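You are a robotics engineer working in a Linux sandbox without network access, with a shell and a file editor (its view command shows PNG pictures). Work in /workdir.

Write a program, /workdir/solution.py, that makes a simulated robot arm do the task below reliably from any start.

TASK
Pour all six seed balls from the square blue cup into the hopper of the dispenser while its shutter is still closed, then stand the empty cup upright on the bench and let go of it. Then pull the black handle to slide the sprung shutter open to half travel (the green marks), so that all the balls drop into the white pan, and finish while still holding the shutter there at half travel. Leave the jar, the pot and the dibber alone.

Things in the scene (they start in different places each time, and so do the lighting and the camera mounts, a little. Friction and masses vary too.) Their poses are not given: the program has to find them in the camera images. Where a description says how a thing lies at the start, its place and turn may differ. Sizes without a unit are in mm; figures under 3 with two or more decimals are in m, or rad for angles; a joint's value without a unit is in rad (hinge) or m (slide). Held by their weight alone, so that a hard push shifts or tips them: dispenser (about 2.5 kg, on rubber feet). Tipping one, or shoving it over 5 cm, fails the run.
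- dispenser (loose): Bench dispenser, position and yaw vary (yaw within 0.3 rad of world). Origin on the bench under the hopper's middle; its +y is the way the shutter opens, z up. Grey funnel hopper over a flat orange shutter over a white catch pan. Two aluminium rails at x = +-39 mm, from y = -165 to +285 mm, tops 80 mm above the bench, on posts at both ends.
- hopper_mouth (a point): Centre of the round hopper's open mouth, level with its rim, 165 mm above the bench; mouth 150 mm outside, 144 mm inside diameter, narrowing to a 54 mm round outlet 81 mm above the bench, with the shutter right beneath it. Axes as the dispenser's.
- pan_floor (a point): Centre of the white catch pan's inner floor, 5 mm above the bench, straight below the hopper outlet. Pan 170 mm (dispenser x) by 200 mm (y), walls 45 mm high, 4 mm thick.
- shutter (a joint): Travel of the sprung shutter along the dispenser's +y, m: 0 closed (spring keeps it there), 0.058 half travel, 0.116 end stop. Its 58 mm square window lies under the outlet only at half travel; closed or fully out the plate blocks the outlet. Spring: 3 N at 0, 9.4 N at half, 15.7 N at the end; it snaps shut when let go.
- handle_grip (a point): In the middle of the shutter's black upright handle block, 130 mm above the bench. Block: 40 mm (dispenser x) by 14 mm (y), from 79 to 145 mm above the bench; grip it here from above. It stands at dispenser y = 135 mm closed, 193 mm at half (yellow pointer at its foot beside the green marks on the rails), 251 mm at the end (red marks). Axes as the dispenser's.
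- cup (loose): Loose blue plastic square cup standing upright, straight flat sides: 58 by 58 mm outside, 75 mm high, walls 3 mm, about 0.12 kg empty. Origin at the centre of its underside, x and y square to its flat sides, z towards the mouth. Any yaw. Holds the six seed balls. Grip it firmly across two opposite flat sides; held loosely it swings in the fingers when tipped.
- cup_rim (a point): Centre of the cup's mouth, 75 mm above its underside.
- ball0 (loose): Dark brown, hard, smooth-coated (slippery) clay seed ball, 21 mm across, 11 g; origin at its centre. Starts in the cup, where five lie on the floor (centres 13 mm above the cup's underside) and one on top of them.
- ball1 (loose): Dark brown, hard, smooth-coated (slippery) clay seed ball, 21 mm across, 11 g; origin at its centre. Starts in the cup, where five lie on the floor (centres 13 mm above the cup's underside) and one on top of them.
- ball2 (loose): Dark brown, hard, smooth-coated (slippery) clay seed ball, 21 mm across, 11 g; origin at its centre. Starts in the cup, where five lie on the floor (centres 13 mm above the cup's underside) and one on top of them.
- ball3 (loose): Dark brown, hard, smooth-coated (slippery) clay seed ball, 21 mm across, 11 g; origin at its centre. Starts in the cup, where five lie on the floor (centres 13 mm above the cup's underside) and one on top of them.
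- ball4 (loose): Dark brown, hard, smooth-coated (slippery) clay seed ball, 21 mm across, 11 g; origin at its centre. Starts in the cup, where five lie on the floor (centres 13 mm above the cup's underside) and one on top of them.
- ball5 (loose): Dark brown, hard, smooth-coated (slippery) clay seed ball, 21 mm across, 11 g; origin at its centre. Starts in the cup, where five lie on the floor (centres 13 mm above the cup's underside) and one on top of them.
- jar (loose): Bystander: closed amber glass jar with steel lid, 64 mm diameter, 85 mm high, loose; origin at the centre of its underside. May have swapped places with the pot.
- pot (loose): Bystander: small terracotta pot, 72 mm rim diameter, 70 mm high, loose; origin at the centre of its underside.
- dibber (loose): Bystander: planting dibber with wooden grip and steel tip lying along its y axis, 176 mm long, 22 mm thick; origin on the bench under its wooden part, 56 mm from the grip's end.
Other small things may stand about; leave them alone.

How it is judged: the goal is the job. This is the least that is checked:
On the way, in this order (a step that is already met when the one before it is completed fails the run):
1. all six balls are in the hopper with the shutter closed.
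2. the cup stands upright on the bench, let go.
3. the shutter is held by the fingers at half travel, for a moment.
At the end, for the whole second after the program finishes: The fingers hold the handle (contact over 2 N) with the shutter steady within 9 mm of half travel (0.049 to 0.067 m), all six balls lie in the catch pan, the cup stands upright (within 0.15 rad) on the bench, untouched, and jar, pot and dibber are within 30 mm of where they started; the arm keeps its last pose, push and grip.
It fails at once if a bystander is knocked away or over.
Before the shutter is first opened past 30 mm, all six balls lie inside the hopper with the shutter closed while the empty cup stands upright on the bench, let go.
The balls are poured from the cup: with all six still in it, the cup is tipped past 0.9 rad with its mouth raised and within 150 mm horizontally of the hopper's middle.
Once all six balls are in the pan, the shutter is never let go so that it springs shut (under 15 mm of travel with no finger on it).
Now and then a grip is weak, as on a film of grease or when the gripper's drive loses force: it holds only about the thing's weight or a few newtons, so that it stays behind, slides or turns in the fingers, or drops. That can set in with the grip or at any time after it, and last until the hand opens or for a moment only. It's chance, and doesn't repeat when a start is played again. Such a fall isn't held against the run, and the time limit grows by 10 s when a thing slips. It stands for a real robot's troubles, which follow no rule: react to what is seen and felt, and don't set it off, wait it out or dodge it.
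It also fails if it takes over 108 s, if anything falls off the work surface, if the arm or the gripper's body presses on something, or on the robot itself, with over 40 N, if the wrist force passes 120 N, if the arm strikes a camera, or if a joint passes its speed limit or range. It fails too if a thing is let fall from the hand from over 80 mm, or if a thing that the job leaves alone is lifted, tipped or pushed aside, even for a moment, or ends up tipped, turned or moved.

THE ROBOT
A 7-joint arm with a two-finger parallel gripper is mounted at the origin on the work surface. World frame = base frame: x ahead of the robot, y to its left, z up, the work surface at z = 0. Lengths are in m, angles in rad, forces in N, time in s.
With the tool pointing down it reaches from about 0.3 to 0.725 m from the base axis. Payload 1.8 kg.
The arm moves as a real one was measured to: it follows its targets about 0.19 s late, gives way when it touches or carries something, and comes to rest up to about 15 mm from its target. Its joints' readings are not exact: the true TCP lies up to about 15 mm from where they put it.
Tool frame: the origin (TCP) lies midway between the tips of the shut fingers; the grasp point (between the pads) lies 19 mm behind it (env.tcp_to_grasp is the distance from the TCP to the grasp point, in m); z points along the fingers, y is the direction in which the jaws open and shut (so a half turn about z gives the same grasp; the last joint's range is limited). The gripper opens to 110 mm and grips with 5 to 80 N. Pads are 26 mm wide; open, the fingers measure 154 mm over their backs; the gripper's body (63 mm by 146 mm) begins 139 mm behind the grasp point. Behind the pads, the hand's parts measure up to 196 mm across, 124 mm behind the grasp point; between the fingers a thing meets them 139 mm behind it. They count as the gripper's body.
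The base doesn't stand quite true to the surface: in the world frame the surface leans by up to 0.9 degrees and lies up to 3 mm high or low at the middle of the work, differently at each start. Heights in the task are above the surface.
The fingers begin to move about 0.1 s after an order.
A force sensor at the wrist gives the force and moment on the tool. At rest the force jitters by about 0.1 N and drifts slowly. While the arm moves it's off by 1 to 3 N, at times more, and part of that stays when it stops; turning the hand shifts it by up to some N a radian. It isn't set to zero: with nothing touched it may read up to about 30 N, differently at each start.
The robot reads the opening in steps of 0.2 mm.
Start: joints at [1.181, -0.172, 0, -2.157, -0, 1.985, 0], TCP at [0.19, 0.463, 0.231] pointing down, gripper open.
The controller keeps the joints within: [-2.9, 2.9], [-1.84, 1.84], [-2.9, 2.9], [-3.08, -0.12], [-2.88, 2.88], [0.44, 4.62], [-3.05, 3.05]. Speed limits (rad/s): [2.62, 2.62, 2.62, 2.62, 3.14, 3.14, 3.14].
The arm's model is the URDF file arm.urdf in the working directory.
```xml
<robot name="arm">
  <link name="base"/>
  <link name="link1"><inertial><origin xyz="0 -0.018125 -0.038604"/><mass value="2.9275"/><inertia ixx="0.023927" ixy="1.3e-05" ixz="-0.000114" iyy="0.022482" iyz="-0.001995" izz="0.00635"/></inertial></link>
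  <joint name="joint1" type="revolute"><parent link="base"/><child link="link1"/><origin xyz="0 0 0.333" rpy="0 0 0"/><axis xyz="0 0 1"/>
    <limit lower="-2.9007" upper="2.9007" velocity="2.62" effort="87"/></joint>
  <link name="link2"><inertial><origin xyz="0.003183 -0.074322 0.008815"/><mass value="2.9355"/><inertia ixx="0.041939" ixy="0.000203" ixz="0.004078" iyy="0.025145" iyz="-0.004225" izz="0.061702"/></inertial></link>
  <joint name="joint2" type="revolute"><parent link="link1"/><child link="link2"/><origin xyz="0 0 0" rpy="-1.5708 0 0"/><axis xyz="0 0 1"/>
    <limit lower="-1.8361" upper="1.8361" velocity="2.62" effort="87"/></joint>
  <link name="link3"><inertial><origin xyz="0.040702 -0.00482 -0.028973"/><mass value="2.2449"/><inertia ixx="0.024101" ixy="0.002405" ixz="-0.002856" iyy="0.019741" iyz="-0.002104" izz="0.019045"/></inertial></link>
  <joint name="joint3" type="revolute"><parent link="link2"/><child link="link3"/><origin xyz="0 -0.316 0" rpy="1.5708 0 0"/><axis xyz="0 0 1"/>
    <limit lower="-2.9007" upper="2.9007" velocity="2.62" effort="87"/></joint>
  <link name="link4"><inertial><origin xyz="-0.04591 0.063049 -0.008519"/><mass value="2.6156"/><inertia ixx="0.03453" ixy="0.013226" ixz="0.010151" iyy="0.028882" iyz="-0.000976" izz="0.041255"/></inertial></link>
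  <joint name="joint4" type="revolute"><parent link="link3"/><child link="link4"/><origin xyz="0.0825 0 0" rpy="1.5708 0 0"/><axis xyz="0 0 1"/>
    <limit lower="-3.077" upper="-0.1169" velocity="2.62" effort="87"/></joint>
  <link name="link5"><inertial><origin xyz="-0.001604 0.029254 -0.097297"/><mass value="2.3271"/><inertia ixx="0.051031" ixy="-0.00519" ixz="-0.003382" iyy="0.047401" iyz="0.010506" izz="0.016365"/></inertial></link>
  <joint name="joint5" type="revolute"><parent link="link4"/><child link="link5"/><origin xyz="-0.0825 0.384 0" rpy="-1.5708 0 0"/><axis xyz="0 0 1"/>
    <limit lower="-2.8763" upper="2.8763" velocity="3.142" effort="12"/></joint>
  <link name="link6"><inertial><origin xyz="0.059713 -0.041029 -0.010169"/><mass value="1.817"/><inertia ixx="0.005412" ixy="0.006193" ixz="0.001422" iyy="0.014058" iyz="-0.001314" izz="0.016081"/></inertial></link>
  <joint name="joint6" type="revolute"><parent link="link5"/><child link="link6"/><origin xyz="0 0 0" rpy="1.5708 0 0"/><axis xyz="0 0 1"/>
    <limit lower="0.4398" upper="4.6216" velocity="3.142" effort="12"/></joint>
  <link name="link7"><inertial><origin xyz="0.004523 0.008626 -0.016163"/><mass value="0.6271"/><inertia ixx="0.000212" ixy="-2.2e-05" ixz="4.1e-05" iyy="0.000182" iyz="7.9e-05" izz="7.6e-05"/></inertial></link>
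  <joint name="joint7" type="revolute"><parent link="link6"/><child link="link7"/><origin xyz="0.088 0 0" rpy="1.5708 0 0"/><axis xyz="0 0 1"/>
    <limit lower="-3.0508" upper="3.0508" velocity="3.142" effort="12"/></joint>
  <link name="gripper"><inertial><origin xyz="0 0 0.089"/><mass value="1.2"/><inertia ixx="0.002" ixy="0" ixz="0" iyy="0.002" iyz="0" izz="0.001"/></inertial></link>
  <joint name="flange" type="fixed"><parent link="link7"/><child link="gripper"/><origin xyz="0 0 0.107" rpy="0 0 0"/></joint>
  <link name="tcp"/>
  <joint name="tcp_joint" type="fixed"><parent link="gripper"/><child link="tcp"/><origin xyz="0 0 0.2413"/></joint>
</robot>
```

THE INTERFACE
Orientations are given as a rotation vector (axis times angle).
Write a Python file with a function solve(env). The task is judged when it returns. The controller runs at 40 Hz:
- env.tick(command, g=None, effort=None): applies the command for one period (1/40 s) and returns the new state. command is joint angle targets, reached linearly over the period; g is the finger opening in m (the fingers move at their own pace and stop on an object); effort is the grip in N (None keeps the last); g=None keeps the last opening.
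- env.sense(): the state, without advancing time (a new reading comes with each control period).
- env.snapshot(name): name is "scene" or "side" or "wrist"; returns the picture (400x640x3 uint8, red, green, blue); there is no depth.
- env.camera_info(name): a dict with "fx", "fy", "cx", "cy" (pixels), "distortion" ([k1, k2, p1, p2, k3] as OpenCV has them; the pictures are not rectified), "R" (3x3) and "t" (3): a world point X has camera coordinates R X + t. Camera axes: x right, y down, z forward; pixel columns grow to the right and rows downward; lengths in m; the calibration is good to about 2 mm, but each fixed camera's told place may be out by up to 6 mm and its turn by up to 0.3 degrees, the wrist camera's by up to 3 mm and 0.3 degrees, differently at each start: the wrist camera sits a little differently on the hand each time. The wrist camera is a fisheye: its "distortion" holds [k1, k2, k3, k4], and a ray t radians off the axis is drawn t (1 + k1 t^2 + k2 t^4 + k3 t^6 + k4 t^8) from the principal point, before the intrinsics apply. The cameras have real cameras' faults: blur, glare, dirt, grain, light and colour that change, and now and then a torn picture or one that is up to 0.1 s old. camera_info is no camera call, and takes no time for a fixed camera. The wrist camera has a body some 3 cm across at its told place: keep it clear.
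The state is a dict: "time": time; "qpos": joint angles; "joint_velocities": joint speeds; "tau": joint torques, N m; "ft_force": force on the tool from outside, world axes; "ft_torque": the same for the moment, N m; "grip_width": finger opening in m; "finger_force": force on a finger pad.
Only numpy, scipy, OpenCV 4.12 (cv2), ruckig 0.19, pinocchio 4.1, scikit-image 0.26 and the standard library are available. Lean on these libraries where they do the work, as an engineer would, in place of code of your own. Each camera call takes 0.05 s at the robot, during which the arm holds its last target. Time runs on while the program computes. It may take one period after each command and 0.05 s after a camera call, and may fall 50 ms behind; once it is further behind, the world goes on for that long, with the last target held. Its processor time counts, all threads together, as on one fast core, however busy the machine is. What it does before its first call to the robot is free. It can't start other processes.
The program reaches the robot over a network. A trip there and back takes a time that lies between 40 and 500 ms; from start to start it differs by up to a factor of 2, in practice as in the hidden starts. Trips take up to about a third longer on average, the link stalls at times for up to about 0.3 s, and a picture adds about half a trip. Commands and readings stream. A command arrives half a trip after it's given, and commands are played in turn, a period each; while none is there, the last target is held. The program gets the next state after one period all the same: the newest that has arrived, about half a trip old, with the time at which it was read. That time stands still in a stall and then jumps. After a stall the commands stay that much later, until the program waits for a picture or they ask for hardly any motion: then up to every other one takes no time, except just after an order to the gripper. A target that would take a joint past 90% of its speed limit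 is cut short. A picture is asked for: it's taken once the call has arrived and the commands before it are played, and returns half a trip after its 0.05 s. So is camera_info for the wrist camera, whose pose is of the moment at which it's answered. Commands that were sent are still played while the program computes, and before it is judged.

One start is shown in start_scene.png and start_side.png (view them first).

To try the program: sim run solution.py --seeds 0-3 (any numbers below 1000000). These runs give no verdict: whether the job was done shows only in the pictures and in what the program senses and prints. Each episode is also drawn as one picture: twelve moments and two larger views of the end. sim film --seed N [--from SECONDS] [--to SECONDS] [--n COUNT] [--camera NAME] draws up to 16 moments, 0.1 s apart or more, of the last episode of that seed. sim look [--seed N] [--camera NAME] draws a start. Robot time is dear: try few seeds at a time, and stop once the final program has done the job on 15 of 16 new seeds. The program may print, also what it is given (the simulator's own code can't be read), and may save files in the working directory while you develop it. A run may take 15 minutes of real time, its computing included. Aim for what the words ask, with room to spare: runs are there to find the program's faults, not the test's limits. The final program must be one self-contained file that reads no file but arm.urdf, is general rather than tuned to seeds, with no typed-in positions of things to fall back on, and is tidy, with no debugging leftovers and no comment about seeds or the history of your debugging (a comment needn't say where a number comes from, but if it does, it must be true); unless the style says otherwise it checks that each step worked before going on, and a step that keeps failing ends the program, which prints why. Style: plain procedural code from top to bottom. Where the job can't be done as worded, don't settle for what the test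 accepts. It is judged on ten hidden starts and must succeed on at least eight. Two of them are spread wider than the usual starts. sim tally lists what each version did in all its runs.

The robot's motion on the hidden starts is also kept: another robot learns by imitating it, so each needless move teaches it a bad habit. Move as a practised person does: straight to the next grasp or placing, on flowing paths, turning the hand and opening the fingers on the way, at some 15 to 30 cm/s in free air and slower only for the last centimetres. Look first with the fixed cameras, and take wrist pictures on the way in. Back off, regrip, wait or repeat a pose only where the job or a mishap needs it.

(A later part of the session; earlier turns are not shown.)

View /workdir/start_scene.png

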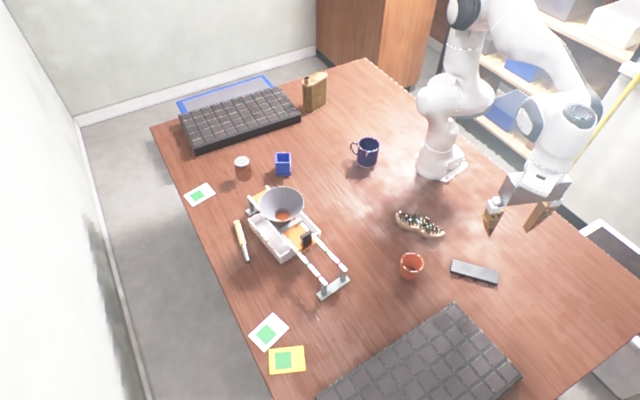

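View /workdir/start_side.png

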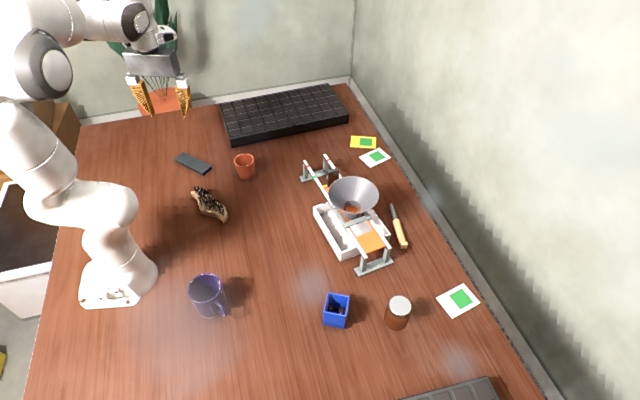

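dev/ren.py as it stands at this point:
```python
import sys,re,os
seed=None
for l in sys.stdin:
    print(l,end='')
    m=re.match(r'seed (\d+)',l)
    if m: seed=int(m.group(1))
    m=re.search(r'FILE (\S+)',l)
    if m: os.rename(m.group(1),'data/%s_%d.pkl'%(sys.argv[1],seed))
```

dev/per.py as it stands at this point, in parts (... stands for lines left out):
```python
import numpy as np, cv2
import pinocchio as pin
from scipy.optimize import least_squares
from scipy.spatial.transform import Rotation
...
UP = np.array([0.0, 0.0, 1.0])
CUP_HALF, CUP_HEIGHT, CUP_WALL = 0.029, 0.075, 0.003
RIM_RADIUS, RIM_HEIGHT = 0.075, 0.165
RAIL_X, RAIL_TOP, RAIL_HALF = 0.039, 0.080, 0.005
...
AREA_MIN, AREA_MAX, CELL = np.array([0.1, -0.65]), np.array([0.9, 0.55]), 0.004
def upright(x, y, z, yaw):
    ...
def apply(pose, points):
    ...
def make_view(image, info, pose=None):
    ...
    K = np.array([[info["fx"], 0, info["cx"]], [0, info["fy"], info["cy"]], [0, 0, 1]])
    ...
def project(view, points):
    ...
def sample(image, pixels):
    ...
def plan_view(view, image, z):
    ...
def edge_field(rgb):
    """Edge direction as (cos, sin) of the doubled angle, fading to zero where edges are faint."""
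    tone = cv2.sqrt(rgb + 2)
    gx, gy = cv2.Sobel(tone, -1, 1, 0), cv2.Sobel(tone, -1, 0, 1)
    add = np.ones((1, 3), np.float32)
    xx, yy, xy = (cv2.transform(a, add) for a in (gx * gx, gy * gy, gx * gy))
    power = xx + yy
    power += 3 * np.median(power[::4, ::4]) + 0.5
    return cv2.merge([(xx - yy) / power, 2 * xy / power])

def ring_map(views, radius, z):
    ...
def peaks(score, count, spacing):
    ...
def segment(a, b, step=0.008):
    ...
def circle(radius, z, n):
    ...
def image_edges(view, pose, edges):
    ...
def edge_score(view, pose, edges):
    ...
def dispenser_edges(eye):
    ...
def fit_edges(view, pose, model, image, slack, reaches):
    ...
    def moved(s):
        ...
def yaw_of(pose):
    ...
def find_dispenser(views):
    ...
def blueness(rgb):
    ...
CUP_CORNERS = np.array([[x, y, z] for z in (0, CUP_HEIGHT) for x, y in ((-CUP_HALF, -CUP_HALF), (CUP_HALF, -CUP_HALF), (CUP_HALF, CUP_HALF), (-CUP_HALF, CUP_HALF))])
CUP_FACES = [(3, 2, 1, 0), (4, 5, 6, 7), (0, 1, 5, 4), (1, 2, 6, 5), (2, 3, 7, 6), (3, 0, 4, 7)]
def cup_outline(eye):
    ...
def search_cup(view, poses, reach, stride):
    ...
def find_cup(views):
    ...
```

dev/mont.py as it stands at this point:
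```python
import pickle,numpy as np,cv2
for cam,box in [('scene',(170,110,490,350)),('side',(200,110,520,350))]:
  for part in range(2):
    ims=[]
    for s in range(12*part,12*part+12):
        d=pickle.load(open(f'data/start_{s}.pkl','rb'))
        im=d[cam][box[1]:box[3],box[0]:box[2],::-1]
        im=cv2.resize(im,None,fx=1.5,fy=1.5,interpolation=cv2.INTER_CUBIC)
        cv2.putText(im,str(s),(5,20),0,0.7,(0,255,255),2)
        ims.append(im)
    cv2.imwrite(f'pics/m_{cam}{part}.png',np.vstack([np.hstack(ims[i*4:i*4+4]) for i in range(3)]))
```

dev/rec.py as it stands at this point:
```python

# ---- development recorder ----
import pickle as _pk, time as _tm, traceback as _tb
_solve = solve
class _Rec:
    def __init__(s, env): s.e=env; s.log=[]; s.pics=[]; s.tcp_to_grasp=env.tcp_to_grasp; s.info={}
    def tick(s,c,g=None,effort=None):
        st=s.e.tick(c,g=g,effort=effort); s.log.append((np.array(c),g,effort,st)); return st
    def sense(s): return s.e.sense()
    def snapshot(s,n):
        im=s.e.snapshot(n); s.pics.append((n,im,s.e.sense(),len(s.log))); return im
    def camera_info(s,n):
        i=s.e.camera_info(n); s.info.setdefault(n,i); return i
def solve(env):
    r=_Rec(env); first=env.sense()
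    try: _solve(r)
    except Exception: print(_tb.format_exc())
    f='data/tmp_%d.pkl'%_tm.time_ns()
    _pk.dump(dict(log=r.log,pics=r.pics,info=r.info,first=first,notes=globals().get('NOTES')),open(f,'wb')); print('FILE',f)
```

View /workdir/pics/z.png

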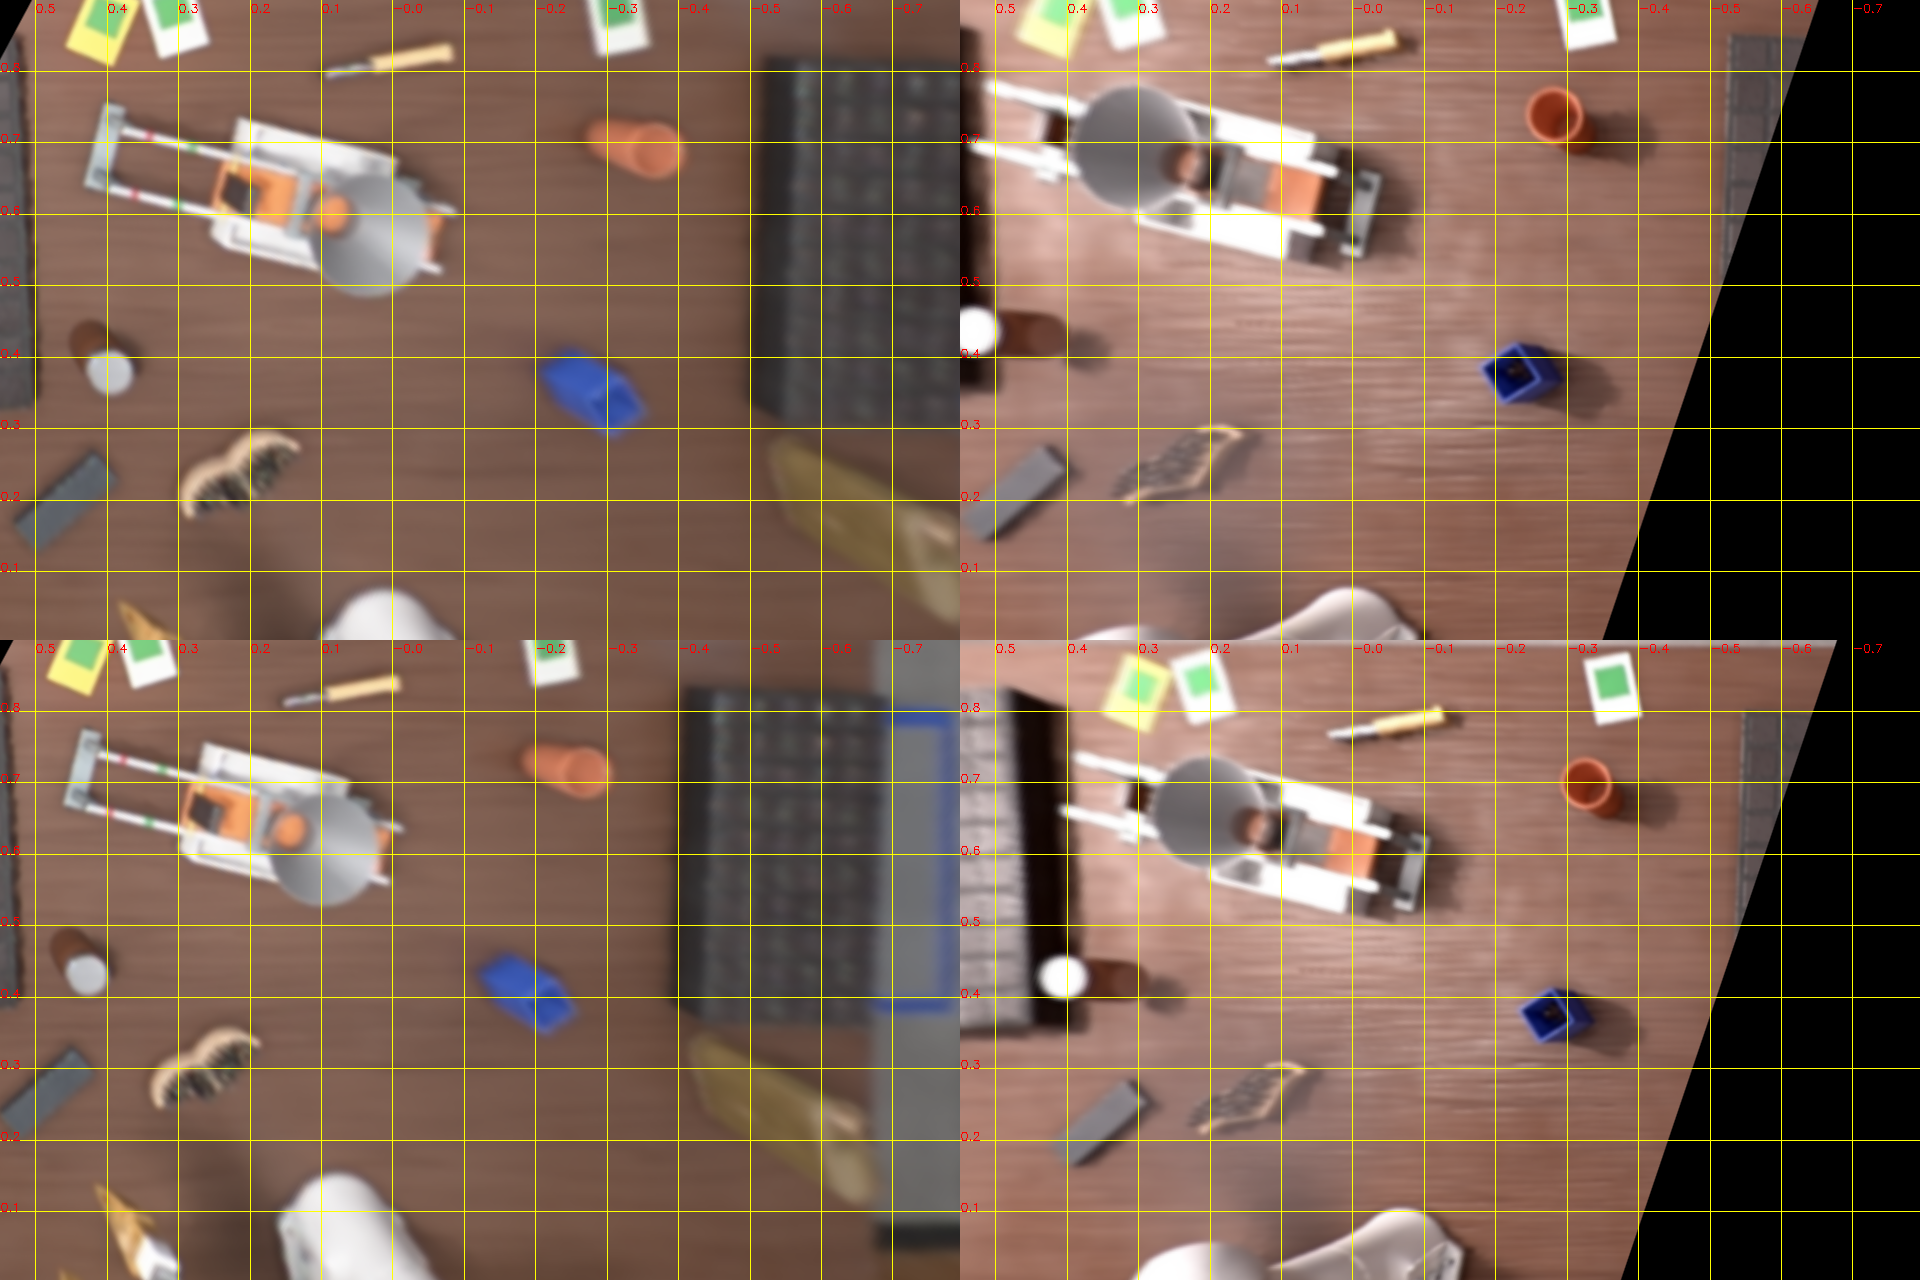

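```bash
cd /workdir; cat > solution.py <<'E'
"""Pour the seed balls into the dispenser, put the cup back, and hold the shutter at half travel.

The fixed cameras say roughly where things stand; the wrist camera refines that on the way in.
Things are located by fitting their known edges to the pictures. Poses are pinocchio SE3 objects.
"""
import cv2
import numpy as np
import pinocchio as pin

cv2.setNumThreads(1)

# The things, in m.
CUP_HALF, CUP_HEIGHT, CUP_WALL = 0.029, 0.075, 0.003
RIM_RADIUS, RIM_HEIGHT = 0.075, 0.165
NECK_RADIUS, NECK_TOP = 0.027, 0.100
RAIL_X, RAIL_HALF, RAIL_TOP, RAIL_ENDS = 0.039, 0.004, 0.080, (-0.165, 0.285)
PAN_X, PAN_Y, PAN_TOP = 0.085, 0.100, 0.045
HANDLE_Y, HANDLE_TOP, HANDLE_GRIP, HANDLE_HALF = 0.135, 0.145, 0.130, (0.020, 0.007)
HALF_TRAVEL = 0.058
SPRING_PRELOAD, SPRING_RATE = 3.0, 110.0
BYSTANDER_TOPS = ((0.032, 0.085), (0.035, 0.070))  # radius and height of jar lid and pot rim
BALL_RADIUS = 0.0105

# The bench area that is searched, and the size of a cell in plan views of it.
AREA_MIN, AREA_MAX, CELL = np.array([0.1, -0.65]), np.array([0.9, 0.55]), 0.004

# The arm, and a model of how it gives way and lags.
MODEL = pin.buildModelFromUrdf("arm.urdf")
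DATA = MODEL.createData()
TCP, FLANGE = MODEL.getFrameId("tcp"), MODEL.getFrameId("gripper")
Q_MIN, Q_MAX = MODEL.lowerPositionLimit + 0.12, MODEL.upperPositionLimit - 0.12
JOINT_STIFFNESS = np.diag([40.0, 30, 50, 25, 35, 25, 10])
FLANGE_STIFFNESS = np.diag([400.0, 400, 400, 15, 15, 15])
JOINT_FRICTION = np.array([0.6, 0.7, 0.6, 1.0, 0.9, 0.55, 0.33])
DT, LEAD = 1 / 40, 0.15

# How the job is done.
FAST, NEAR, SLOW = 0.27, 0.15, 0.06  # m/s
TURN_RATE, JOINT_RATE = 1.2, 1.3  # rad/s
GRIP_FORCE, CUP_OPENING, HANDLE_OPENING = 60.0, 0.082, 0.044
GRIP_HEIGHT, LEAN = 0.038, np.radians(30)  # the hand leans back so that it stays high when pouring
POUR_TILT, POUR_BEARING = np.radians(110), np.radians(103)
POUR_SETBACK, POUR_CLEARANCE = 0.09, 0.024
CARRY_HEIGHT, PASS_HEIGHT = 0.11, 0.215  # the cup over the bench; the fingertips over the hopper
TRIES = 4

UP = np.array([0.0, 0.0, 1.0])
DOWNWARD = pin.SE3(np.diag([1.0, -1.0, -1.0]), np.zeros(3))


# ---------------------------------------------------------------- geometry

def upright(x, y, z, yaw=0.0):
    return pin.SE3(pin.rpy.rpyToMatrix(0.0, 0.0, yaw), np.array([x, y, z], float))


def pitched(angle):
    return pin.SE3(pin.rpy.rpyToMatrix(0.0, angle, 0.0), np.zeros(3))


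def raised(pose, height):
    return upright(0, 0, height) * pose


def apply(pose, points):
    return points @ pose.rotation.T + pose.translation


def yaw_of(pose):
    return np.arctan2(-pose.rotation[0, 1], pose.rotation[1, 1])


def levelled(pose):
    return upright(*pose.translation, yaw_of(pose))


def tilt_of(pose):
    return np.arccos(np.clip(pose.rotation[2, 2], -1, 1))


def bearing_of(pose):
    return np.arctan2(pose.translation[1], pose.translation[0])


def separation(a, b):
    """Distance and angle between two poses."""
    step = a.actInv(b)
    return np.linalg.norm(step.translation), np.linalg.norm(pin.log3(step.rotation))


# ---------------------------------------------------------------- edge models
# An edge model is an array with a point and the edge's direction in each row.

def segment(a, b, step=0.005):
    a, b = np.array(a, float), np.array(b, float)
    length = np.linalg.norm(b - a)
    n = max(3, round(length / step))
    points = a + np.outer((np.arange(n) + 0.5) / n, b - a)
    return np.hstack([points, np.tile((b - a) / length, (n, 1))])


def rectangle(half_x, half_y, z, y=0.0, step=0.005):
    corners = [(sx * half_x, y + sy * half_y, z) for sx, sy in ((-1, -1), (1, -1), (1, 1), (-1, 1))]
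    return np.vstack([segment(corners[i - 1], corners[i], step) for i in range(4)])


def circle(radius, z, n):
    a = np.arange(n) * 2 * np.pi / n
    cos, sin = np.cos(a), np.sin(a)
    return np.column_stack([radius * cos, radius * sin, np.full(n, z), -sin, cos, np.zeros(n)])


def handle_edges(travel):
    return rectangle(*HANDLE_HALF, HANDLE_TOP, HANDLE_Y + travel, 0.002)


def frame_edges():
    parts = [rectangle(PAN_X, PAN_Y, PAN_TOP)]
    for x in (-RAIL_X, RAIL_X):
        for side in (x - RAIL_HALF, x + RAIL_HALF):
            parts.append(segment((side, PAN_Y + 0.04, RAIL_TOP), (side, RAIL_ENDS[1], RAIL_TOP), 0.008))
            parts.append(segment((side, RAIL_ENDS[0], RAIL_TOP), (side, -PAN_Y, RAIL_TOP), 0.008))
        for y in RAIL_ENDS:
            parts.append(segment((x - RAIL_HALF, y, RAIL_TOP), (x + RAIL_HALF, y, RAIL_TOP), 0.0015))
    return np.vstack(parts)


FRAME_EDGES, RIM_EDGES = frame_edges(), circle(RIM_RADIUS, RIM_HEIGHT, 90)
CUP_CORNERS = np.array([(sx * CUP_HALF, sy * CUP_HALF, z) for z in (0, CUP_HEIGHT)
                        for sx, sy in ((-1, -1), (1, -1), (1, 1), (-1, 1))])
CUP_FACES = ((3, 2, 1, 0), (4, 5, 6, 7), (0, 1, 5, 4), (1, 2, 6, 5), (2, 3, 7, 6), (3, 0, 4, 7))
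CUP_NORMALS = np.array([(0, 0, -1), (0, 0, 1), (0, -1, 0), (1, 0, 0), (0, 1, 0), (-1, 0, 0)])
CUP_SIDES = {(i, j): segment(CUP_CORNERS[j], CUP_CORNERS[i], 0.004)
             for face in CUP_FACES for i, j in zip(face, face[1:] + face[:1])}
CUP_MOUTH = rectangle(CUP_HALF - CUP_WALL, CUP_HALF - CUP_WALL, CUP_HEIGHT, step=0.004)


def dispenser_edges(eye):
    """The dispenser's edges that neither hopper nor shutter hides from eye (in its own frame)."""
    points = FRAME_EDGES[:, :3]
    rays = (eye - points) / (eye[2] - points[:, 2:])
    at_rim, at_rails = (points + rays * (z - points[:, 2:]) for z in (RIM_HEIGHT, RAIL_TOP))
    seen = np.linalg.norm(at_rim[:, :2], axis=1) > RIM_RADIUS + 0.004
    seen &= (points[:, 2] > PAN_TOP + 0.001) | (np.abs(at_rails[:, 0]) > RAIL_X + 2 * RAIL_HALF)
    return np.vstack([FRAME_EDGES[seen], RIM_EDGES])


def closed_dispenser_edges(eye):
    return np.vstack([dispenser_edges(eye), handle_edges(0.0)])


def cup_sides(eye):
    return {side for face, normal in zip(CUP_FACES, CUP_NORMALS) if normal @ (eye - CUP_CORNERS[face[0]]) > 0
            for side in zip(face, face[1:] + face[:1])}


def cup_outline(eye):
    """The cup's silhouette, directed so that the normals in the picture point outwards."""
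    sides = cup_sides(eye)
    return np.vstack([CUP_SIDES[i, j] for i, j in sorted(sides) if (j, i) not in sides])


def cup_edges(eye):
    """All the cup's visible edges, with the inner edge of its rim."""
    sides = cup_sides(eye)
    parts = [CUP_SIDES[i, j] for i, j in sorted(sides) if i < j or (j, i) not in sides]
    return np.vstack(parts + [CUP_MOUTH] * int(eye[2] > CUP_HEIGHT))


# ---------------------------------------------------------------- pictures

def edge_field(tone):
    """Edge direction as (cos, sin) of the doubled angle, fading to zero where edges are faint."""
    gx, gy = cv2.Sobel(tone, -1, 1, 0), cv2.Sobel(tone, -1, 0, 1)
    xx, yy, xy = (cv2.transform(a, np.ones((1, 3))) for a in (gx * gx, gy * gy, gx * gy))
    power = xx + yy
    power += 3 * np.median(power[::4, ::4]) + 0.5
    return cv2.merge([(xx - yy) / power, 2 * xy / power])


def make_view(image, info, pose):
    """A picture rectified to a pinhole camera at pose, with the feature images the fits use."""
    K = np.array([[info["fx"], 0, info["cx"]], [0, info["fy"], info["cy"]], [0, 0, 1]])
    distortion, size = np.asarray(info["distortion"], float), image.shape[1::-1]
    if len(distortion) == 4:
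        lens, K = K, K + [[0, 0, 80], [0, 0, 20], [0, 0, 0]]
        size = (size[0] + 160, size[1] + 20)
        maps = cv2.fisheye.initUndistortRectifyMap(lens, distortion, np.eye(3), K, size, cv2.CV_16SC2)
    else:
        maps = cv2.initUndistortRectifyMap(K, distortion, None, K, size, cv2.CV_16SC2)
    clear = cv2.remap(np.ones(image.shape[:2], np.uint8), *maps, cv2.INTER_NEAREST)
    image = cv2.remap(image, *maps, cv2.INTER_LINEAR, borderMode=cv2.BORDER_REPLICATE)
    rgb = cv2.GaussianBlur(image.astype(np.float32), (0, 0), 0.8)
    red, _, blue = cv2.split(rgb)
    tone = cv2.sqrt(rgb + 2)
    return {"P": K @ pose.inverse().homogeneous[:3], "eye": pose.translation.copy(), "rgb": rgb,
            "tone": tone, "field": edge_field(tone), "clear": clear,
            "blue": (blue - red) / (blue + red + 0.15 * float(rgb[::8, ::8].mean()) + 4)}


def project(view, points):
    h = points @ view["P"][:, :3].T + view["P"][:, 3]
    return h[..., :2] / np.maximum(h[..., 2:], 1e-2)


def sample(image, pixels):
    grid = pixels.reshape(-1, pixels.shape[-2], 2).astype(np.float32)
    return cv2.remap(image, grid, None, cv2.INTER_LINEAR).reshape(pixels.shape[:-1] + image.shape[2:])


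def hide(view, points):
    """Leave what lies behind the convex hull of the points out of later fits."""
    hull = cv2.convexHull(np.round(project(view, points)).astype(np.int32))
    cv2.fillConvexPoly(view["clear"], hull, 0)


def image_edges(view, pose, edges):
    """The edges that are in clear view, with their pixels and their normals in the picture."""
    pixels = project(view, apply(pose, edges[:, :3]))
    along = project(view, apply(pose, edges[:, :3] + 1e-3 * edges[:, 3:])) - pixels
    along /= np.linalg.norm(along, axis=1, keepdims=True) + 1e-9
    seen = sample(view["clear"], pixels) > 0
    return edges[seen], pixels[seen], np.column_stack([along[seen, 1], -along[seen, 0]])


def edge_match(field, pixels, normals):
    """How well the edges in the picture run along the model's: about 0 for none, 1 for all."""
    doubled = np.column_stack([normals[:, 0] ** 2 - normals[:, 1] ** 2, 2 * normals[:, 0] * normals[:, 1]])
    return np.einsum("...ij,ij->...", sample(field, pixels), doubled) / len(normals)


def blue_match(blue, pixels, normals, gap=2.5):
    """How much bluer the picture is just inside an outline than just outside."""
    return np.mean(sample(blue, pixels - gap * normals) - sample(blue, pixels + gap * normals), axis=-1)


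MATCHES = {"field": edge_match, "blue": blue_match}


def score(view, pose, model, feature):
    _, pixels, normals = image_edges(view, pose, model(pose.actInv(view["eye"])))
    return float(MATCHES[feature](view[feature], pixels, normals)) if len(pixels) >= 12 else 0.0


def search(view, poses, model, feature, reach, stride):
    """Slide each pose over the picture by up to reach pixels; returns (score, pose), best first."""
    n = round(reach / stride)
    shifts = stride * np.mgrid[-n:n + 1, -n:n + 1].reshape(2, -1).T
    image = cv2.GaussianBlur(view[feature], (0, 0), stride / 2)
    found = []
    for pose in poses:
        edges, pixels, normals = image_edges(view, pose, model(pose.actInv(view["eye"]))[::2])
        if len(pixels) < 12:
            found.append((0.0, pose))
            continue
        scores = MATCHES[feature](image, pixels + shifts[:, None], normals)
        middle = pose.act(edges[:, :3].mean(axis=0))
        ray = np.linalg.solve(view["P"][:, :3], np.append(project(view, middle) + shifts[scores.argmax()], 1))
        ray *= np.linalg.norm(middle - view["eye"]) / np.linalg.norm(ray)
        found.append((scores.max(), upright(*(view["eye"] + ray - middle)) * pose))
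    return sorted(found, key=lambda item: -item[0])


def fit(view, prior, start, model, feature, slack, reaches):
    """Robust Gauss-Newton fit of a pose to the nearest edges, sought ever fewer pixels away.

    slack says how far the pose may plausibly lie from prior, along and about its own axes.
    """
    slack = np.array(slack)

    def moved(s):
        return prior * pin.SE3(pin.exp3(s[3:] * slack[3:]), s[:3] * slack[:3])

    offset = prior.actInv(start)
    step = np.append(offset.translation, pin.log3(offset.rotation)) / slack
    for reach in reaches:
        pose = moved(step)
        edges, pixels, normals = image_edges(view, pose, model(pose.actInv(view["eye"])))
        if len(pixels) < 12:
            break
        across = np.arange(-reach - 1, reach + 1.1, 0.5)
        profile = sample(view[feature], pixels[:, None] + across[:, None] * normals[:, None])
        change, across = profile[:, :-4] - profile[:, 4:], across[2:-2]
        strength = np.maximum(change, 0) if feature == "blue" else np.linalg.norm(change, axis=2)
        best = np.argmax(strength * np.exp(-0.5 * (across / reach) ** 2), axis=1)
        peak = strength[np.arange(len(best)), best]
        trust = np.minimum(peak / (np.percentile(peak, 40) + 1e-9), 1) ** 2
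        J = np.column_stack([np.sum((project(view, apply(moved(step + d), edges[:, :3])) - pixels) * normals, axis=1)
                             for d in 0.01 * np.eye(6)]) / 0.01
        miss = np.zeros(len(best))
        for _ in range(5):
            weighted = J.T * 0.3 * trust / (1 + (miss / max(reach / 3, 0.7)) ** 2)
            delta = np.linalg.solve(weighted @ J + np.eye(6), weighted @ across[best] - step)
            miss = across[best] - J @ delta
        step = step + delta
    return moved(step)


# ---------------------------------------------------------------- the fixed cameras

def plan_view(view, feature, z):
    """A feature image laid on the level plane at height z; columns run along x, rows along y."""
    plane = np.array([[CELL, 0, AREA_MIN[0]], [0, CELL, AREA_MIN[1]], [0, 0, z], [0, 0, 1]])
    size = tuple(int(n) for n in np.round((AREA_MAX - AREA_MIN) / CELL))
    return cv2.warpPerspective(view[feature], view["P"] @ plane, size,
                               flags=cv2.INTER_LINEAR | cv2.WARP_INVERSE_MAP, borderMode=cv2.BORDER_REPLICATE)


def peaks(plan, count, spacing):
    found = []
    for _ in range(count):
        _, height, _, cell = cv2.minMaxLoc(plan)
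        found.append((height, AREA_MIN + CELL * np.array(cell)))
        cv2.circle(plan, cell, int(spacing / CELL), -1.0, -1)
    return found


def find_rings(views, radius, z, count):
    """The likeliest places of a level circle of this radius and height, as (score, xy)."""
    n = int(radius / CELL) + 3
    v, u = np.mgrid[-n:n + 1, -n:n + 1]
    band, angle = np.exp(-(np.hypot(u, v) - radius / CELL) ** 2), 2 * np.arctan2(v, u)
    total = 0
    for view in views:
        field = edge_field(plan_view(view, "tone", z))
        match = sum(cv2.filter2D(field[..., i], -1, band * f(angle) / band.sum())
                    for i, f in enumerate((np.cos, np.sin)))
        total = total + cv2.GaussianBlur(cv2.dilate(match, np.ones((3, 3))), (0, 0), 1.0)
    return peaks(total / len(views), count, 0.05)


def find_dispenser(views):
    poses = [upright(*xy, 0, yaw) for _, xy in find_rings(views, RIM_RADIUS - 0.001, RIM_HEIGHT, 2)
             for yaw in np.arange(-0.6, 0.61, 0.025)]
    start = max(poses, key=lambda pose: sum(score(view, pose, dispenser_edges, "field") for view in views))
    slack = (0.01, 0.01, 1e-4, 1e-4, 1e-4, 0.05)
    fits = [fit(view, start, search(view, [start], dispenser_edges, "field", 5, 1)[0][1],
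                dispenser_edges, "tone", slack, (3, 2, 2)) for view in views]
    match = np.mean([score(view, pose, dispenser_edges, "field") for view, pose in zip(views, fits)])
    print("DBG dispenser", match, [(p.translation, yaw_of(p)) for p in fits])
    return levelled(pin.SE3.Interpolate(*fits, 0.5)) if match > 0.3 else None


def find_cup(views):
    """The blue thing whose outline is most like the upright cup's in both views, if there is one."""
    plans = [cv2.blur(plan_view(view, "blue", CUP_HEIGHT / 2), (13, 13)) for view in views]
    slack = (0.02, 0.02, 1e-4, 1e-4, 1e-4, 0.5)
    best, cup = 0.15, None
    for _, xy in peaks(np.minimum(*plans), 3, 0.1):
        poses = [upright(*xy, 0, yaw) for yaw in np.arange(0, np.pi / 2, np.pi / 16)]
        fits = []
        for view in views:
            start = search(view, poses, cup_outline, "blue", 14, 2)[0][1]
            fits.append(fit(view, upright(*xy, 0, yaw_of(start)), start, cup_outline, "blue", slack, (3, 2, 2)))
        match = np.mean([score(view, pose, cup_outline, "blue") for view, pose in zip(views, fits)])
        print("DBG cup", match, [(p.translation, yaw_of(p)) for p in fits])
        if match > best and separation(*fits)[0] < 0.035:
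            yaw = np.angle(sum(np.exp(4j * yaw_of(pose)) for pose in fits)) / 4
            best, cup = match, upright(*(fits[0].translation + fits[1].translation) / 2, yaw)
    return cup


def find_obstacles(views, dispenser, cup):
    """What the hand must keep clear of, as upright cylinders (x, y, radius, height)."""
    found = [(*dispenser.translation[:2], RIM_RADIUS, RIM_HEIGHT)]
    for side in (-1, 1):
        found.append((*dispenser.act(np.array([side * RAIL_X, RAIL_ENDS[0], 0]))[:2], 0.01, RAIL_TOP))
        found.append((*dispenser.act(np.array([side * PAN_X, -PAN_Y, 0]))[:2], 0.005, PAN_TOP))
    for radius, height in BYSTANDER_TOPS:
        found += [(*xy, radius, height) for match, xy in find_rings(views, radius, height, 5)
                  if match > 0.45 and np.linalg.norm(xy - cup.translation[:2]) > 0.065]
    return np.array(found)


def fixed_views(robot):
    views = []
    for name in ("scene", "side"):
        info = robot["env"].camera_info(name)
        views.append(make_view(robot["env"].snapshot(name), info, camera_pose(info)))
    return views


def camera_pose(info):
    return pin.SE3(np.array(info["R"]), np.array(info["t"])).inverse()


# ---------------------------------------------------------------- the wrist camera

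def wrist_view(robot):
    """A wrist picture, placed where the joint readings put the camera, with the fingers masked."""
    image = robot["env"].snapshot("wrist")
    robot["state"] = state = robot["env"].sense()
    hand = tool_pose(state["qpos"] - 0.06 * state["joint_velocities"])
    view = make_view(image, robot["lens"], hand * robot["mount"])
    view["hand"] = hand
    inner = state["grip_width"] / 2 + 0.003
    for side in (-1, 1):
        finger = [(x, side * y, z) for x in (-0.015, 0.015)
                  for y, z in ((inner, 0.002), (inner, -0.14), (inner + 0.048, -0.14))]
        hide(view, apply(hand, np.array(finger)))
    return view


def fit_cup(view, prior, start, slack):
    """Fit the cup's blue outline, then its edges from a few distances, as glare can whiten the rim."""
    outline = fit(view, prior, start, cup_outline, "blue", slack, (8, 5, 3))
    ray = outline.act(UP * CUP_HEIGHT) - view["eye"]
    fits = [fit(view, prior, upright(*(k * ray)) * outline, cup_edges, "tone", slack, (3, 2, 2))
            for k in (0.0, -0.04, -0.08)]
    return max(fits, key=lambda pose: score(view, pose, cup_edges, "field"))


def cup_is_there(view, pose):
    print("DBG cup there", score(view, pose, cup_outline, "blue"), score(view, pose, cup_edges, "field"))
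    return score(view, pose, cup_outline, "blue") > 0.08 and score(view, pose, cup_edges, "field") > 0.35


def see_standing_cup(view, guess):
    poses = [guess * upright(0, 0, 0, yaw) for yaw in np.linspace(-0.3, 0.3, 5)]
    start = search(view, poses, cup_outline, "blue", 60, 5)[0][1]
    pose = fit_cup(view, guess, start, (0.02, 0.02, 0.008, 0.012, 0.012, 0.3))
    print("DBG standing", guess.actInv(pose).translation, pin.rpy.matrixToRpy(guess.actInv(pose).rotation))
    return levelled(pose) if cup_is_there(view, pose) else None


def see_held_cup(view, grip):
    """The hand's pose in the frame of the cup it holds; grip is what that was last known to be."""
    slack = (0.02, 0.004, 0.02, 0.02, 0.3, 0.02)
    guess = view["hand"] * grip.inverse()
    pose = fit_cup(view, guess, search(view, [guess], cup_outline, "blue", 24, 4)[0][1], slack)
    if not cup_is_there(view, pose):
        pivot = upright(0, 0, GRIP_HEIGHT)
        poses = [raised(guess * pivot * pitched(turn) * pivot.inverse(), -slide)
                 for turn in np.radians(np.arange(-105, 50, 12)) for slide in (0, 0.015, 0.03)]
        fits = [fit_cup(view, start, start, slack)
                for _, start in search(view, poses, cup_outline, "blue", 30, 5)[:4]]
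        pose = max(fits, key=lambda pose: score(view, pose, cup_edges, "field"))
    print("DBG held", guess.actInv(pose).translation, pin.rpy.matrixToRpy(guess.actInv(pose).rotation))
    return pose.actInv(view["hand"]) if cup_is_there(view, pose) else None


def see_dispenser(view, guess, model):
    poses = [guess * upright(0, 0, z, yaw) for z in (-0.008, 0, 0.008) for yaw in (-0.025, 0, 0.025)]
    slack = (0.012, 0.012, 0.008, 0.01, 0.01, 0.03)
    fits = [fit(view, guess, start, model, "tone", slack, (6, 4, 3, 2))
            for _, start in search(view, poses, model, "field", 48, 4)[:3]]
    pose = max(fits, key=lambda pose: score(view, pose, model, "field"))
    print("DBG disp", score(view, pose, model, "field"), guess.actInv(pose).translation, pin.rpy.matrixToRpy(guess.actInv(pose).rotation))
    return pose if score(view, pose, model, "field") > 0.3 else None


def see_travel(view, dispenser):
    """The shutter's travel, from the top of the handle, which lies between the fingers."""
    held = dispenser.actInv(view["hand"].act(-UP * (HANDLE_TOP - HANDLE_GRIP + 0.019)))[1] - HANDLE_Y
    travels = held + np.arange(-0.005, 0.0051, 0.0005)
    matches = [score(view, dispenser, lambda eye: handle_edges(travel), "field") for travel in travels]
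    print("DBG travel", held, travels[np.argmax(matches)], max(matches))
    return travels[np.argmax(matches)] if max(matches) > 0.3 else held


def balls_in_cup(view, cup):
    """Whether a ball-sized patch of the cup's inside is not blue."""
    mouth = np.zeros(view["blue"].shape, np.uint8)
    corners = project(view, apply(cup, CUP_CORNERS[4:] * (0.8, 0.8, 1)))
    cv2.fillConvexPoly(mouth, np.round(corners).astype(np.int32), 1)
    size = round(0.2 * np.linalg.norm(corners[0] - corners[1]))
    patches = cv2.blur(view["blue"], (size, size))[cv2.erode(mouth, np.ones((size, size))) > 0]
    print("DBG balls in cup", patches.min(), np.percentile(patches, [10, 50, 90]))
    return patches.min() < 0.15 * np.percentile(patches, 90)


def balls_in_hopper(view, dispenser):
    return False


def look(robot, what, reading):
    """Take wrist pictures until reading(view) finds something; returns that and the view."""
    for _ in range(3):
        view = wrist_view(robot)
        found = reading(view)
        if found is not None:
            return found, view
    print(f"The wrist camera does not show {what}.")
    return None, view


# ---------------------------------------------------------------- motion

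def tool_pose(q):
    pin.framesForwardKinematics(MODEL, DATA, q)
    return DATA.oMf[TCP].copy()


def joints_for(pose, near):
    """Joint angles close to near, with the elbow up, and by how much they miss the pose."""
    weights, elbow = np.array([1000, 1000, 1000, 300, 300, 300]), 0.6 * np.eye(7)[2]
    q = near.copy()
    for _ in range(40):
        error = pose.actInv(tool_pose(q))
        J = pin.Jlog6(error) @ pin.computeFrameJacobian(MODEL, DATA, q, TCP)
        miss = weights * pin.log6(error).vector
        step = np.linalg.lstsq(np.vstack([weights[:, None] * J, elbow, 0.3 * np.eye(7)]),
                               -np.r_[miss, elbow @ q, 0.3 * (q - near)], rcond=None)[0]
        q = np.clip(q + step * 0.3 / max(np.abs(step).max(), 0.3), Q_MIN, Q_MAX)
        if np.abs(step).max() < 1e-3:
            break
    return q, np.linalg.norm(miss) / 1000


def plan_path(q, legs, blend):
    """Joint angles for each period along legs of (goal, speed[, turn rate]), with rounded corners.

    A goal that is a pose is reached in a straight line, one of joint angles by turning the joints.
    """
    knots, times = [q], [0.0]
    for goal, speed, *rate in legs:
        first, start = knots[-1], tool_pose(knots[-1])
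        straight = isinstance(goal, pin.SE3)
        distance, angle = separation(start, goal if straight else tool_pose(goal))
        n = int(max(distance / 0.05, angle / 0.25)) + 1
        for share in np.arange(1, n + 1) / n:
            if straight:
                pose = pin.SE3.Interpolate(start, goal, share)
                pose.translation = start.translation + share * (goal.translation - start.translation)
                knot, miss = joints_for(pose, knots[-1])
                if miss > 0.02:
                    raise RuntimeError("a pose on the way is out of the arm's reach")
            else:
                knot = first + share * (goal - first)
            distance, angle = separation(tool_pose(knots[-1]), tool_pose(knot))
            times.append(times[-1] + max(distance / speed, angle / (rate[0] if rate else TURN_RATE),
                                         np.abs(knot - knots[-1]).max() / JOINT_RATE, 1e-3))
            knots.append(knot)
    window = np.hanning(round(blend / DT) + 2)[1:-1]
    ticks = DT * np.arange(1 - len(window), np.ceil(times[-1] / DT) + len(window))
    return np.column_stack([np.convolve(np.interp(ticks, times, joint), window / window.sum(), "valid")
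                            for joint in np.transpose(knots)])


def command(robot, q):
    """One control period, aiming far enough past q to make up for lag, friction and the load."""
    step = q - robot["q"]
    robot["q"], robot["drag"] = q, np.clip(robot["drag"] + step / 0.006, -1, 1)
    J = pin.computeFrameJacobian(MODEL, DATA, q, FLANGE, pin.LOCAL_WORLD_ALIGNED).copy()
    J_tip = pin.computeFrameJacobian(MODEL, DATA, q, TCP, pin.LOCAL_WORLD_ALIGNED)[:3]
    torque = JOINT_FRICTION * robot["drag"] - J_tip.T @ robot["load"](q)
    give = np.linalg.solve(JOINT_STIFFNESS + J.T @ FLANGE_STIFFNESS @ J, torque)
    target = np.clip(q + LEAD * step / DT + give, Q_MIN - 0.06, Q_MAX + 0.06)
    robot["state"] = robot["env"].tick(target, g=robot["opening"], effort=GRIP_FORCE)


def move(robot, legs, alarm=None, blend=0.5):
    """Follow the legs. If alarm(state) goes off, brake along the path and return False."""
    path = plan_path(robot["q"], legs, blend)
    for i, q in enumerate(path):
        command(robot, q)
        if alarm and alarm(robot["state"]):
            for ahead in (1, 2, 3, 3, 4, 4, 4):
                command(robot, path[min(i + ahead, len(path) - 1)])
            return False
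    return True


def wait(robot, seconds, until=None):
    """Hold the pose for a time, or until(state); returns whether that came true."""
    for _ in range(round(seconds / DT)):
        command(robot, robot["q"])
        if until and until(robot["state"]):
            return True
    return False


def close_on(robot, thickness):
    """Close the fingers; returns whether they grip something of this thickness firmly."""
    robot["opening"] = 0.0
    wait(robot, 1.5, lambda state: holds(state, thickness) or state["grip_width"] < thickness - 0.008)
    return holds(robot["state"], thickness)


def holds(state, thickness):
    return abs(state["grip_width"] - thickness + 0.002) < 0.005 and state["finger_force"] > GRIP_FORCE / 3


def cup_slips(state):
    return not holds(state, 2 * CUP_HALF)


def cup_is_gone(state):
    return state["grip_width"] < 2 * CUP_HALF - 0.012


def pushed(robot, limit):
    """An alarm for when the force on the tool has changed by more than limit."""
    rest = robot["state"]["ft_force"]
    return lambda state: np.linalg.norm(state["ft_force"] - rest) > limit


def no_load(q):
    return np.zeros(3)


# ---------------------------------------------------------------- the cup

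def cup_grip(robot):
    """The hand's intended pose in the cup's frame; the cup pours towards its own +x."""
    return upright(0, 0, GRIP_HEIGHT) * pitched(-LEAN) * DOWNWARD * upright(0, 0, robot["env"].tcp_to_grasp)


def hand_clearance(hand, obstacles):
    """The least gap between the open hand's outline and the obstacles."""
    points = apply(hand, np.array([(x * (0.013 if back < 0.14 else 0.032), y * (CUP_OPENING / 2 + 0.3 * back), -back)
                                   for back in np.arange(0, 0.17, 0.02) for x in (-1, 1) for y in (-1, 0, 1)]))
    beside = np.linalg.norm(points[:, None, :2] - obstacles[:, :2], axis=2) - obstacles[:, 2]
    return np.maximum(beside, points[:, 2:] - obstacles[:, 3]).min()


def choose_side(robot, cup, obstacles):
    """The cup's frame turned to the side that is best to take it from, and the joints to look from."""
    bearing, options = bearing_of(cup), []
    for turn in (yaw_of(cup) - bearing + 0.5) % (np.pi / 2) - 0.5 + np.array([0, np.pi / 2]):
        spot = upright(*cup.translation, bearing + turn)
        hand = spot * cup_grip(robot)
        q, miss = joints_for(hand, np.array([bearing, 0.2, 0, -2.0, 0, 2.2, -turn]))
        q_look, look_miss = joints_for(hand * upright(0, 0, -0.09), q)
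        q_high, high_miss = joints_for(raised(hand, CARRY_HEIGHT), q)
        awkward = abs(turn - 1.1) + 3 * max(0, q[5] - 2.8) + 2 * max(0, q_look[3] + 1.0)
        cramped = max(0, 0.03 - hand_clearance(hand, obstacles))
        print("DBG side", turn, awkward, hand_clearance(hand, obstacles), miss + look_miss + high_miss)
        options.append((awkward + 100 * cramped + 500 * (miss + look_miss + high_miss), spot, q_look))
    return min(options, key=lambda option: option[0])[1:]


def reach_cup(robot, cup, obstacles):
    """Bring the open hand to where it sees the cup; returns the cup's pose as seen from there."""
    spot, q_look = choose_side(robot, cup, obstacles)
    robot["opening"] = CUP_OPENING
    legs = [(q_look, FAST)]
    distance, angle = separation(tool_pose(robot["q"]), tool_pose(q_look))
    if distance > 0.15 or angle > 0.5:
        q_over = q_look + (robot["q"] - q_look) * 0.08 / max(distance, 0.2)
        over = tool_pose(q_over)
        legs.insert(0, (joints_for(raised(over, PASS_HEIGHT - over.translation[2]), q_over)[0], FAST))
    move(robot, legs, blend=0.6)
    return look(robot, "the cup", lambda view: see_standing_cup(view, spot))[0]


def grasp_cup(robot, spot):
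    """Close on the cup; returns the hand's pose in the cup's frame, or None without a firm grip."""
    hand = spot * cup_grip(robot)
    legs = [(hand * upright(0, 0, -0.055), NEAR), (hand * upright(0, 0, -0.015), NEAR), (hand, SLOW)]
    if not move(robot, legs, pushed(robot, 10), blend=0.4) or not close_on(robot, 2 * CUP_HALF):
        return None
    grip = spot.actInv(tool_pose(robot["state"]["qpos"]))
    print("DBG grip", cup_grip(robot).actInv(grip).translation, pin.rpy.matrixToRpy(cup_grip(robot).actInv(grip).rotation))
    return grip


def pouring_pose(dispenser, tilt, setback=POUR_SETBACK):
    """The cup tipped towards the hopper, with its lowest edge just above the level of the rim."""
    height = RIM_HEIGHT + POUR_CLEARANCE + CUP_HEIGHT * max(0, -np.cos(tilt))
    frame = upright(*dispenser.translation, bearing_of(dispenser) + POUR_BEARING)
    return frame * upright(-setback, 0, height) * pitched(tilt) * upright(-CUP_HALF, 0, 0)


def pour(robot, dispenser, spot, grip):
    """Carry the cup to the hopper and tip it; returns whether that went through, and the grip."""
    ready = pouring_pose(dispenser, 0.15, POUR_SETBACK + 0.01)
    legs = [(raised(spot, 0.015) * grip, NEAR), (raised(spot, CARRY_HEIGHT) * grip, FAST), (ready * grip, FAST)]
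    if not move(robot, legs, cup_slips, blend=0.6):
        return False, grip
    seen, view = look(robot, "the cup in the hand", lambda view: see_held_cup(view, grip))
    if seen is None:
        return False, grip
    slide, turn = separation(grip * upright(0, 0, -0.019), seen * upright(0, 0, -0.019))
    if slide > 0.018 or turn > 0.25:
        return False, seen
    hide(view, apply(view["hand"] * seen.inverse(), CUP_CORNERS * 1.1))
    hopper = see_dispenser(view, dispenser, closed_dispenser_edges)
    hopper = dispenser if hopper is None else hopper
    legs = [(pouring_pose(hopper, tilt) * seen, FAST, 1.0) for tilt in (0.45, 0.8, 1.15)]
    legs += [(pouring_pose(hopper, tilt) * seen, FAST, 0.55) for tilt in (1.35, np.pi / 2, POUR_TILT)]
    return move(robot, legs, cup_slips) and not wait(robot, 0.3, cup_slips), seen


def set_down(robot, spot, grip):
    """Right the cup, carry it back to spot and lower it until the bench bears it."""
    cup = tool_pose(robot["q"]) * grip.inverse()
    legs = []
    if tilt_of(cup) > 1.1:
        edge = upright(CUP_HALF, 0, 0)
        righted = cup * edge * pitched(1.0 - tilt_of(cup)) * edge.inverse()
        legs.append((righted * grip, FAST))
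    if np.linalg.norm((cup.translation - spot.translation)[:2]) > 0.02:
        legs.append((raised(spot, CARRY_HEIGHT) * grip, FAST))
    if not move(robot, legs + [(raised(spot, 0.05) * grip, FAST)], cup_is_gone, blend=0.6):
        return
    seen = look(robot, "the cup in the hand", lambda view: see_held_cup(view, grip))[0]
    if seen is not None:
        grip = seen
    rest = robot["state"]["ft_force"][2]
    legs = [(raised(spot, 0.05) * grip, NEAR), (raised(spot, 0.012) * grip, NEAR)]
    for depth in (0.005, 0.012, 0.02, 0.03):
        move(robot, legs + [(raised(spot, -depth) * grip, SLOW)], pushed(robot, 12), blend=0.4)
        if wait(robot, 0.3, lambda state: state["ft_force"][2] - rest > 1.5 or cup_is_gone(state)):
            print("DBG down", depth, robot["state"]["ft_force"][2] - rest)
            return
        legs = []
    raise RuntimeError("the cup does not meet the bench")


def let_go(robot, spot):
    """Open the hand; returns the cup's pose if it stands at spot, and whether it has balls in it."""
    robot["opening"] = CUP_OPENING
    wait(robot, 0.2)
    cup, view = look(robot, "the cup standing", lambda view: see_standing_cup(view, spot))
    return cup, cup is not None and balls_in_cup(view, cup)


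def find_lost_cup(robot):
    """Draw the arm out of the fixed cameras' way and look for the cup."""
    hand = tool_pose(robot["q"])
    move(robot, [(raised(hand, max(0, PASS_HEIGHT - hand.translation[2])), FAST), (robot["home"], FAST)])
    for _ in range(2):
        cup = find_cup(fixed_views(robot))
        if cup is not None:
            return cup
    raise RuntimeError("the cup no longer stands upright on the bench")


def empty_cup_into_hopper(robot, dispenser, cup, obstacles):
    """Pour and put the cup back, gripping it afresh if it slips or keeps a ball."""
    for _ in range(TRIES):
        spot = reach_cup(robot, cup, obstacles)
        if spot is None:
            cup = find_lost_cup(robot)
            continue
        grip = grasp_cup(robot, spot)
        if grip is not None:
            poured, grip = pour(robot, dispenser, spot, grip)
            if not cup_is_gone(robot["state"]):
                set_down(robot, spot, grip)
        cup, filled = let_go(robot, spot)
        if cup is None:
            cup = find_lost_cup(robot)
        elif not filled:
            return
        print("The cup has to be gripped again.")
    raise RuntimeError("the cup could not be emptied and stood on the bench")


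# ---------------------------------------------------------------- the shutter

def handle_grip(robot, dispenser, travel):
    """The hand on the handle, with one finger behind it so that the pull needs no friction."""
    at_handle = dispenser * upright(0, HANDLE_Y + travel, HANDLE_GRIP) * DOWNWARD
    return at_handle * upright(0, 0, robot["env"].tcp_to_grasp)


def grasp_handle(robot, dispenser):
    """Pass over the hopper and grip the handle; returns the dispenser's pose as seen from there."""
    hand, above = tool_pose(robot["q"]), raised(handle_grip(robot, dispenser, 0), 0.085)
    clear = raised(hand, 0.08)
    over = pin.SE3.Interpolate(hand, above, 0.15)
    over.translation = np.append(0.85 * hand.translation[:2] + 0.15 * above.translation[:2], PASS_HEIGHT)
    beyond = raised(handle_grip(robot, dispenser, -0.04), PASS_HEIGHT - 0.111)
    move(robot, [(clear, FAST), (over, FAST), (beyond, FAST), (above, FAST)], blend=0.6)
    for _ in range(TRIES):
        seen, view = look(robot, "the dispenser", lambda view: see_dispenser(view, dispenser, closed_dispenser_edges))
        if seen is None:
            break
        robot["opening"] = HANDLE_OPENING
        hand = handle_grip(robot, seen, 0)
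        legs = [(raised(hand, 0.05), NEAR), (raised(hand, 0.015), NEAR), (hand, SLOW)]
        if move(robot, legs, pushed(robot, 10), blend=0.4) and close_on(robot, 2 * HANDLE_HALF[1]):
            return seen
        robot["opening"] = HANDLE_OPENING
        wait(robot, 0.3)
        move(robot, [(above, NEAR)])
    raise RuntimeError("the handle could not be gripped")


def hold_shutter_half_open(robot, dispenser):
    along = dispenser.rotation[:, 1]
    closed = handle_grip(robot, dispenser, 0).translation

    def spring(q):
        travel = along @ (tool_pose(q).translation - closed)
        return -along * (SPRING_PRELOAD * np.clip(travel / 0.004, 0, 1) + SPRING_RATE * travel)

    robot["load"] = spring
    aim = HALF_TRAVEL
    for _ in range(8):
        move(robot, [(handle_grip(robot, dispenser, aim), 0.08)], blend=0.4)
        wait(robot, 0.4)
        seen, view = look(robot, "the dispenser", lambda view: see_dispenser(view, dispenser, dispenser_edges))
        if seen is None:
            break
        error = see_travel(view, seen) - HALF_TRAVEL
        print("DBG by joints", along @ (view["hand"].translation - closed), robot["state"]["grip_width"])
        if abs(error) < 0.003:
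            return
        aim -= error
    raise RuntimeError("the shutter does not settle at half travel")


# ---------------------------------------------------------------- the job

def survey(robot):
    for _ in range(3):
        views = fixed_views(robot)
        dispenser, cup = find_dispenser(views), find_cup(views)
        if dispenser is not None and cup is not None:
            return dispenser, cup, find_obstacles(views, dispenser, cup)
    raise RuntimeError("the fixed cameras do not show the dispenser and the cup")


def solve(env):
    lens, state = env.camera_info("wrist"), env.sense()
    q = np.array(state["qpos"])
    robot = {"env": env, "state": state, "q": q, "home": q, "drag": np.zeros(7), "load": no_load,
             "opening": None, "lens": lens, "mount": tool_pose(q).actInv(camera_pose(lens))}
    try:
        dispenser, cup, obstacles = survey(robot)
        empty_cup_into_hopper(robot, dispenser, cup, obstacles)
        dispenser = grasp_handle(robot, dispenser)
        hold_shutter_half_open(robot, dispenser)
        print("Done: the shutter is held at half travel.")
    except RuntimeError as reason:
        print(f"Stopped: {reason}.")
E
sed -i 's/^_solve = solve/_solve = solve\nnp.set_printoptions(precision=4,suppress=True,linewidth=200)\nNOTES=[]\n_cmd=command\ndef command(robot,q):\n    _cmd(robot,q); NOTES.append(q)/' dev/rec.py
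cat > dev/run.sh <<'E'
#!/bin/bash
cd /workdir; cat solution.py dev/rec.py > dev/x.py; sim run dev/x.py --seeds $2 | python dev/ren.py $1 | grep -v FILE | tee data/$1_$2.txt
E
chmod +x dev/run.sh
cat > dev/t5.py <<'E'
import sys,pickle,time; sys.path.insert(0,'.')
import solution as S, numpy as np
from solution import *
np.set_printoptions(precision=3,suppress=True,linewidth=200)
class E: tcp_to_grasp=0.0189
for s in range(24):
    d=pickle.load(open(f'data/start_{s}.pkl','rb')); t=time.process_time()
    views=[make_view(d[n],d[n+'_info'],camera_pose(d[n+'_info'])) for n in('scene','side')]
    print(s); D=find_dispenser(views);c=find_cup(views);o=find_obstacles(views,D,c);choose_side({'env':E},c,o);print(time.process_time()-t)
E
OMP_NUM_THREADS=1 python dev/t5.py | sed 's/np.float64//g; s/array//g' | cut -c1-170 | sed -E 's/([0-9]\.[0-9]{3})[0-9]+/\1/g'
```

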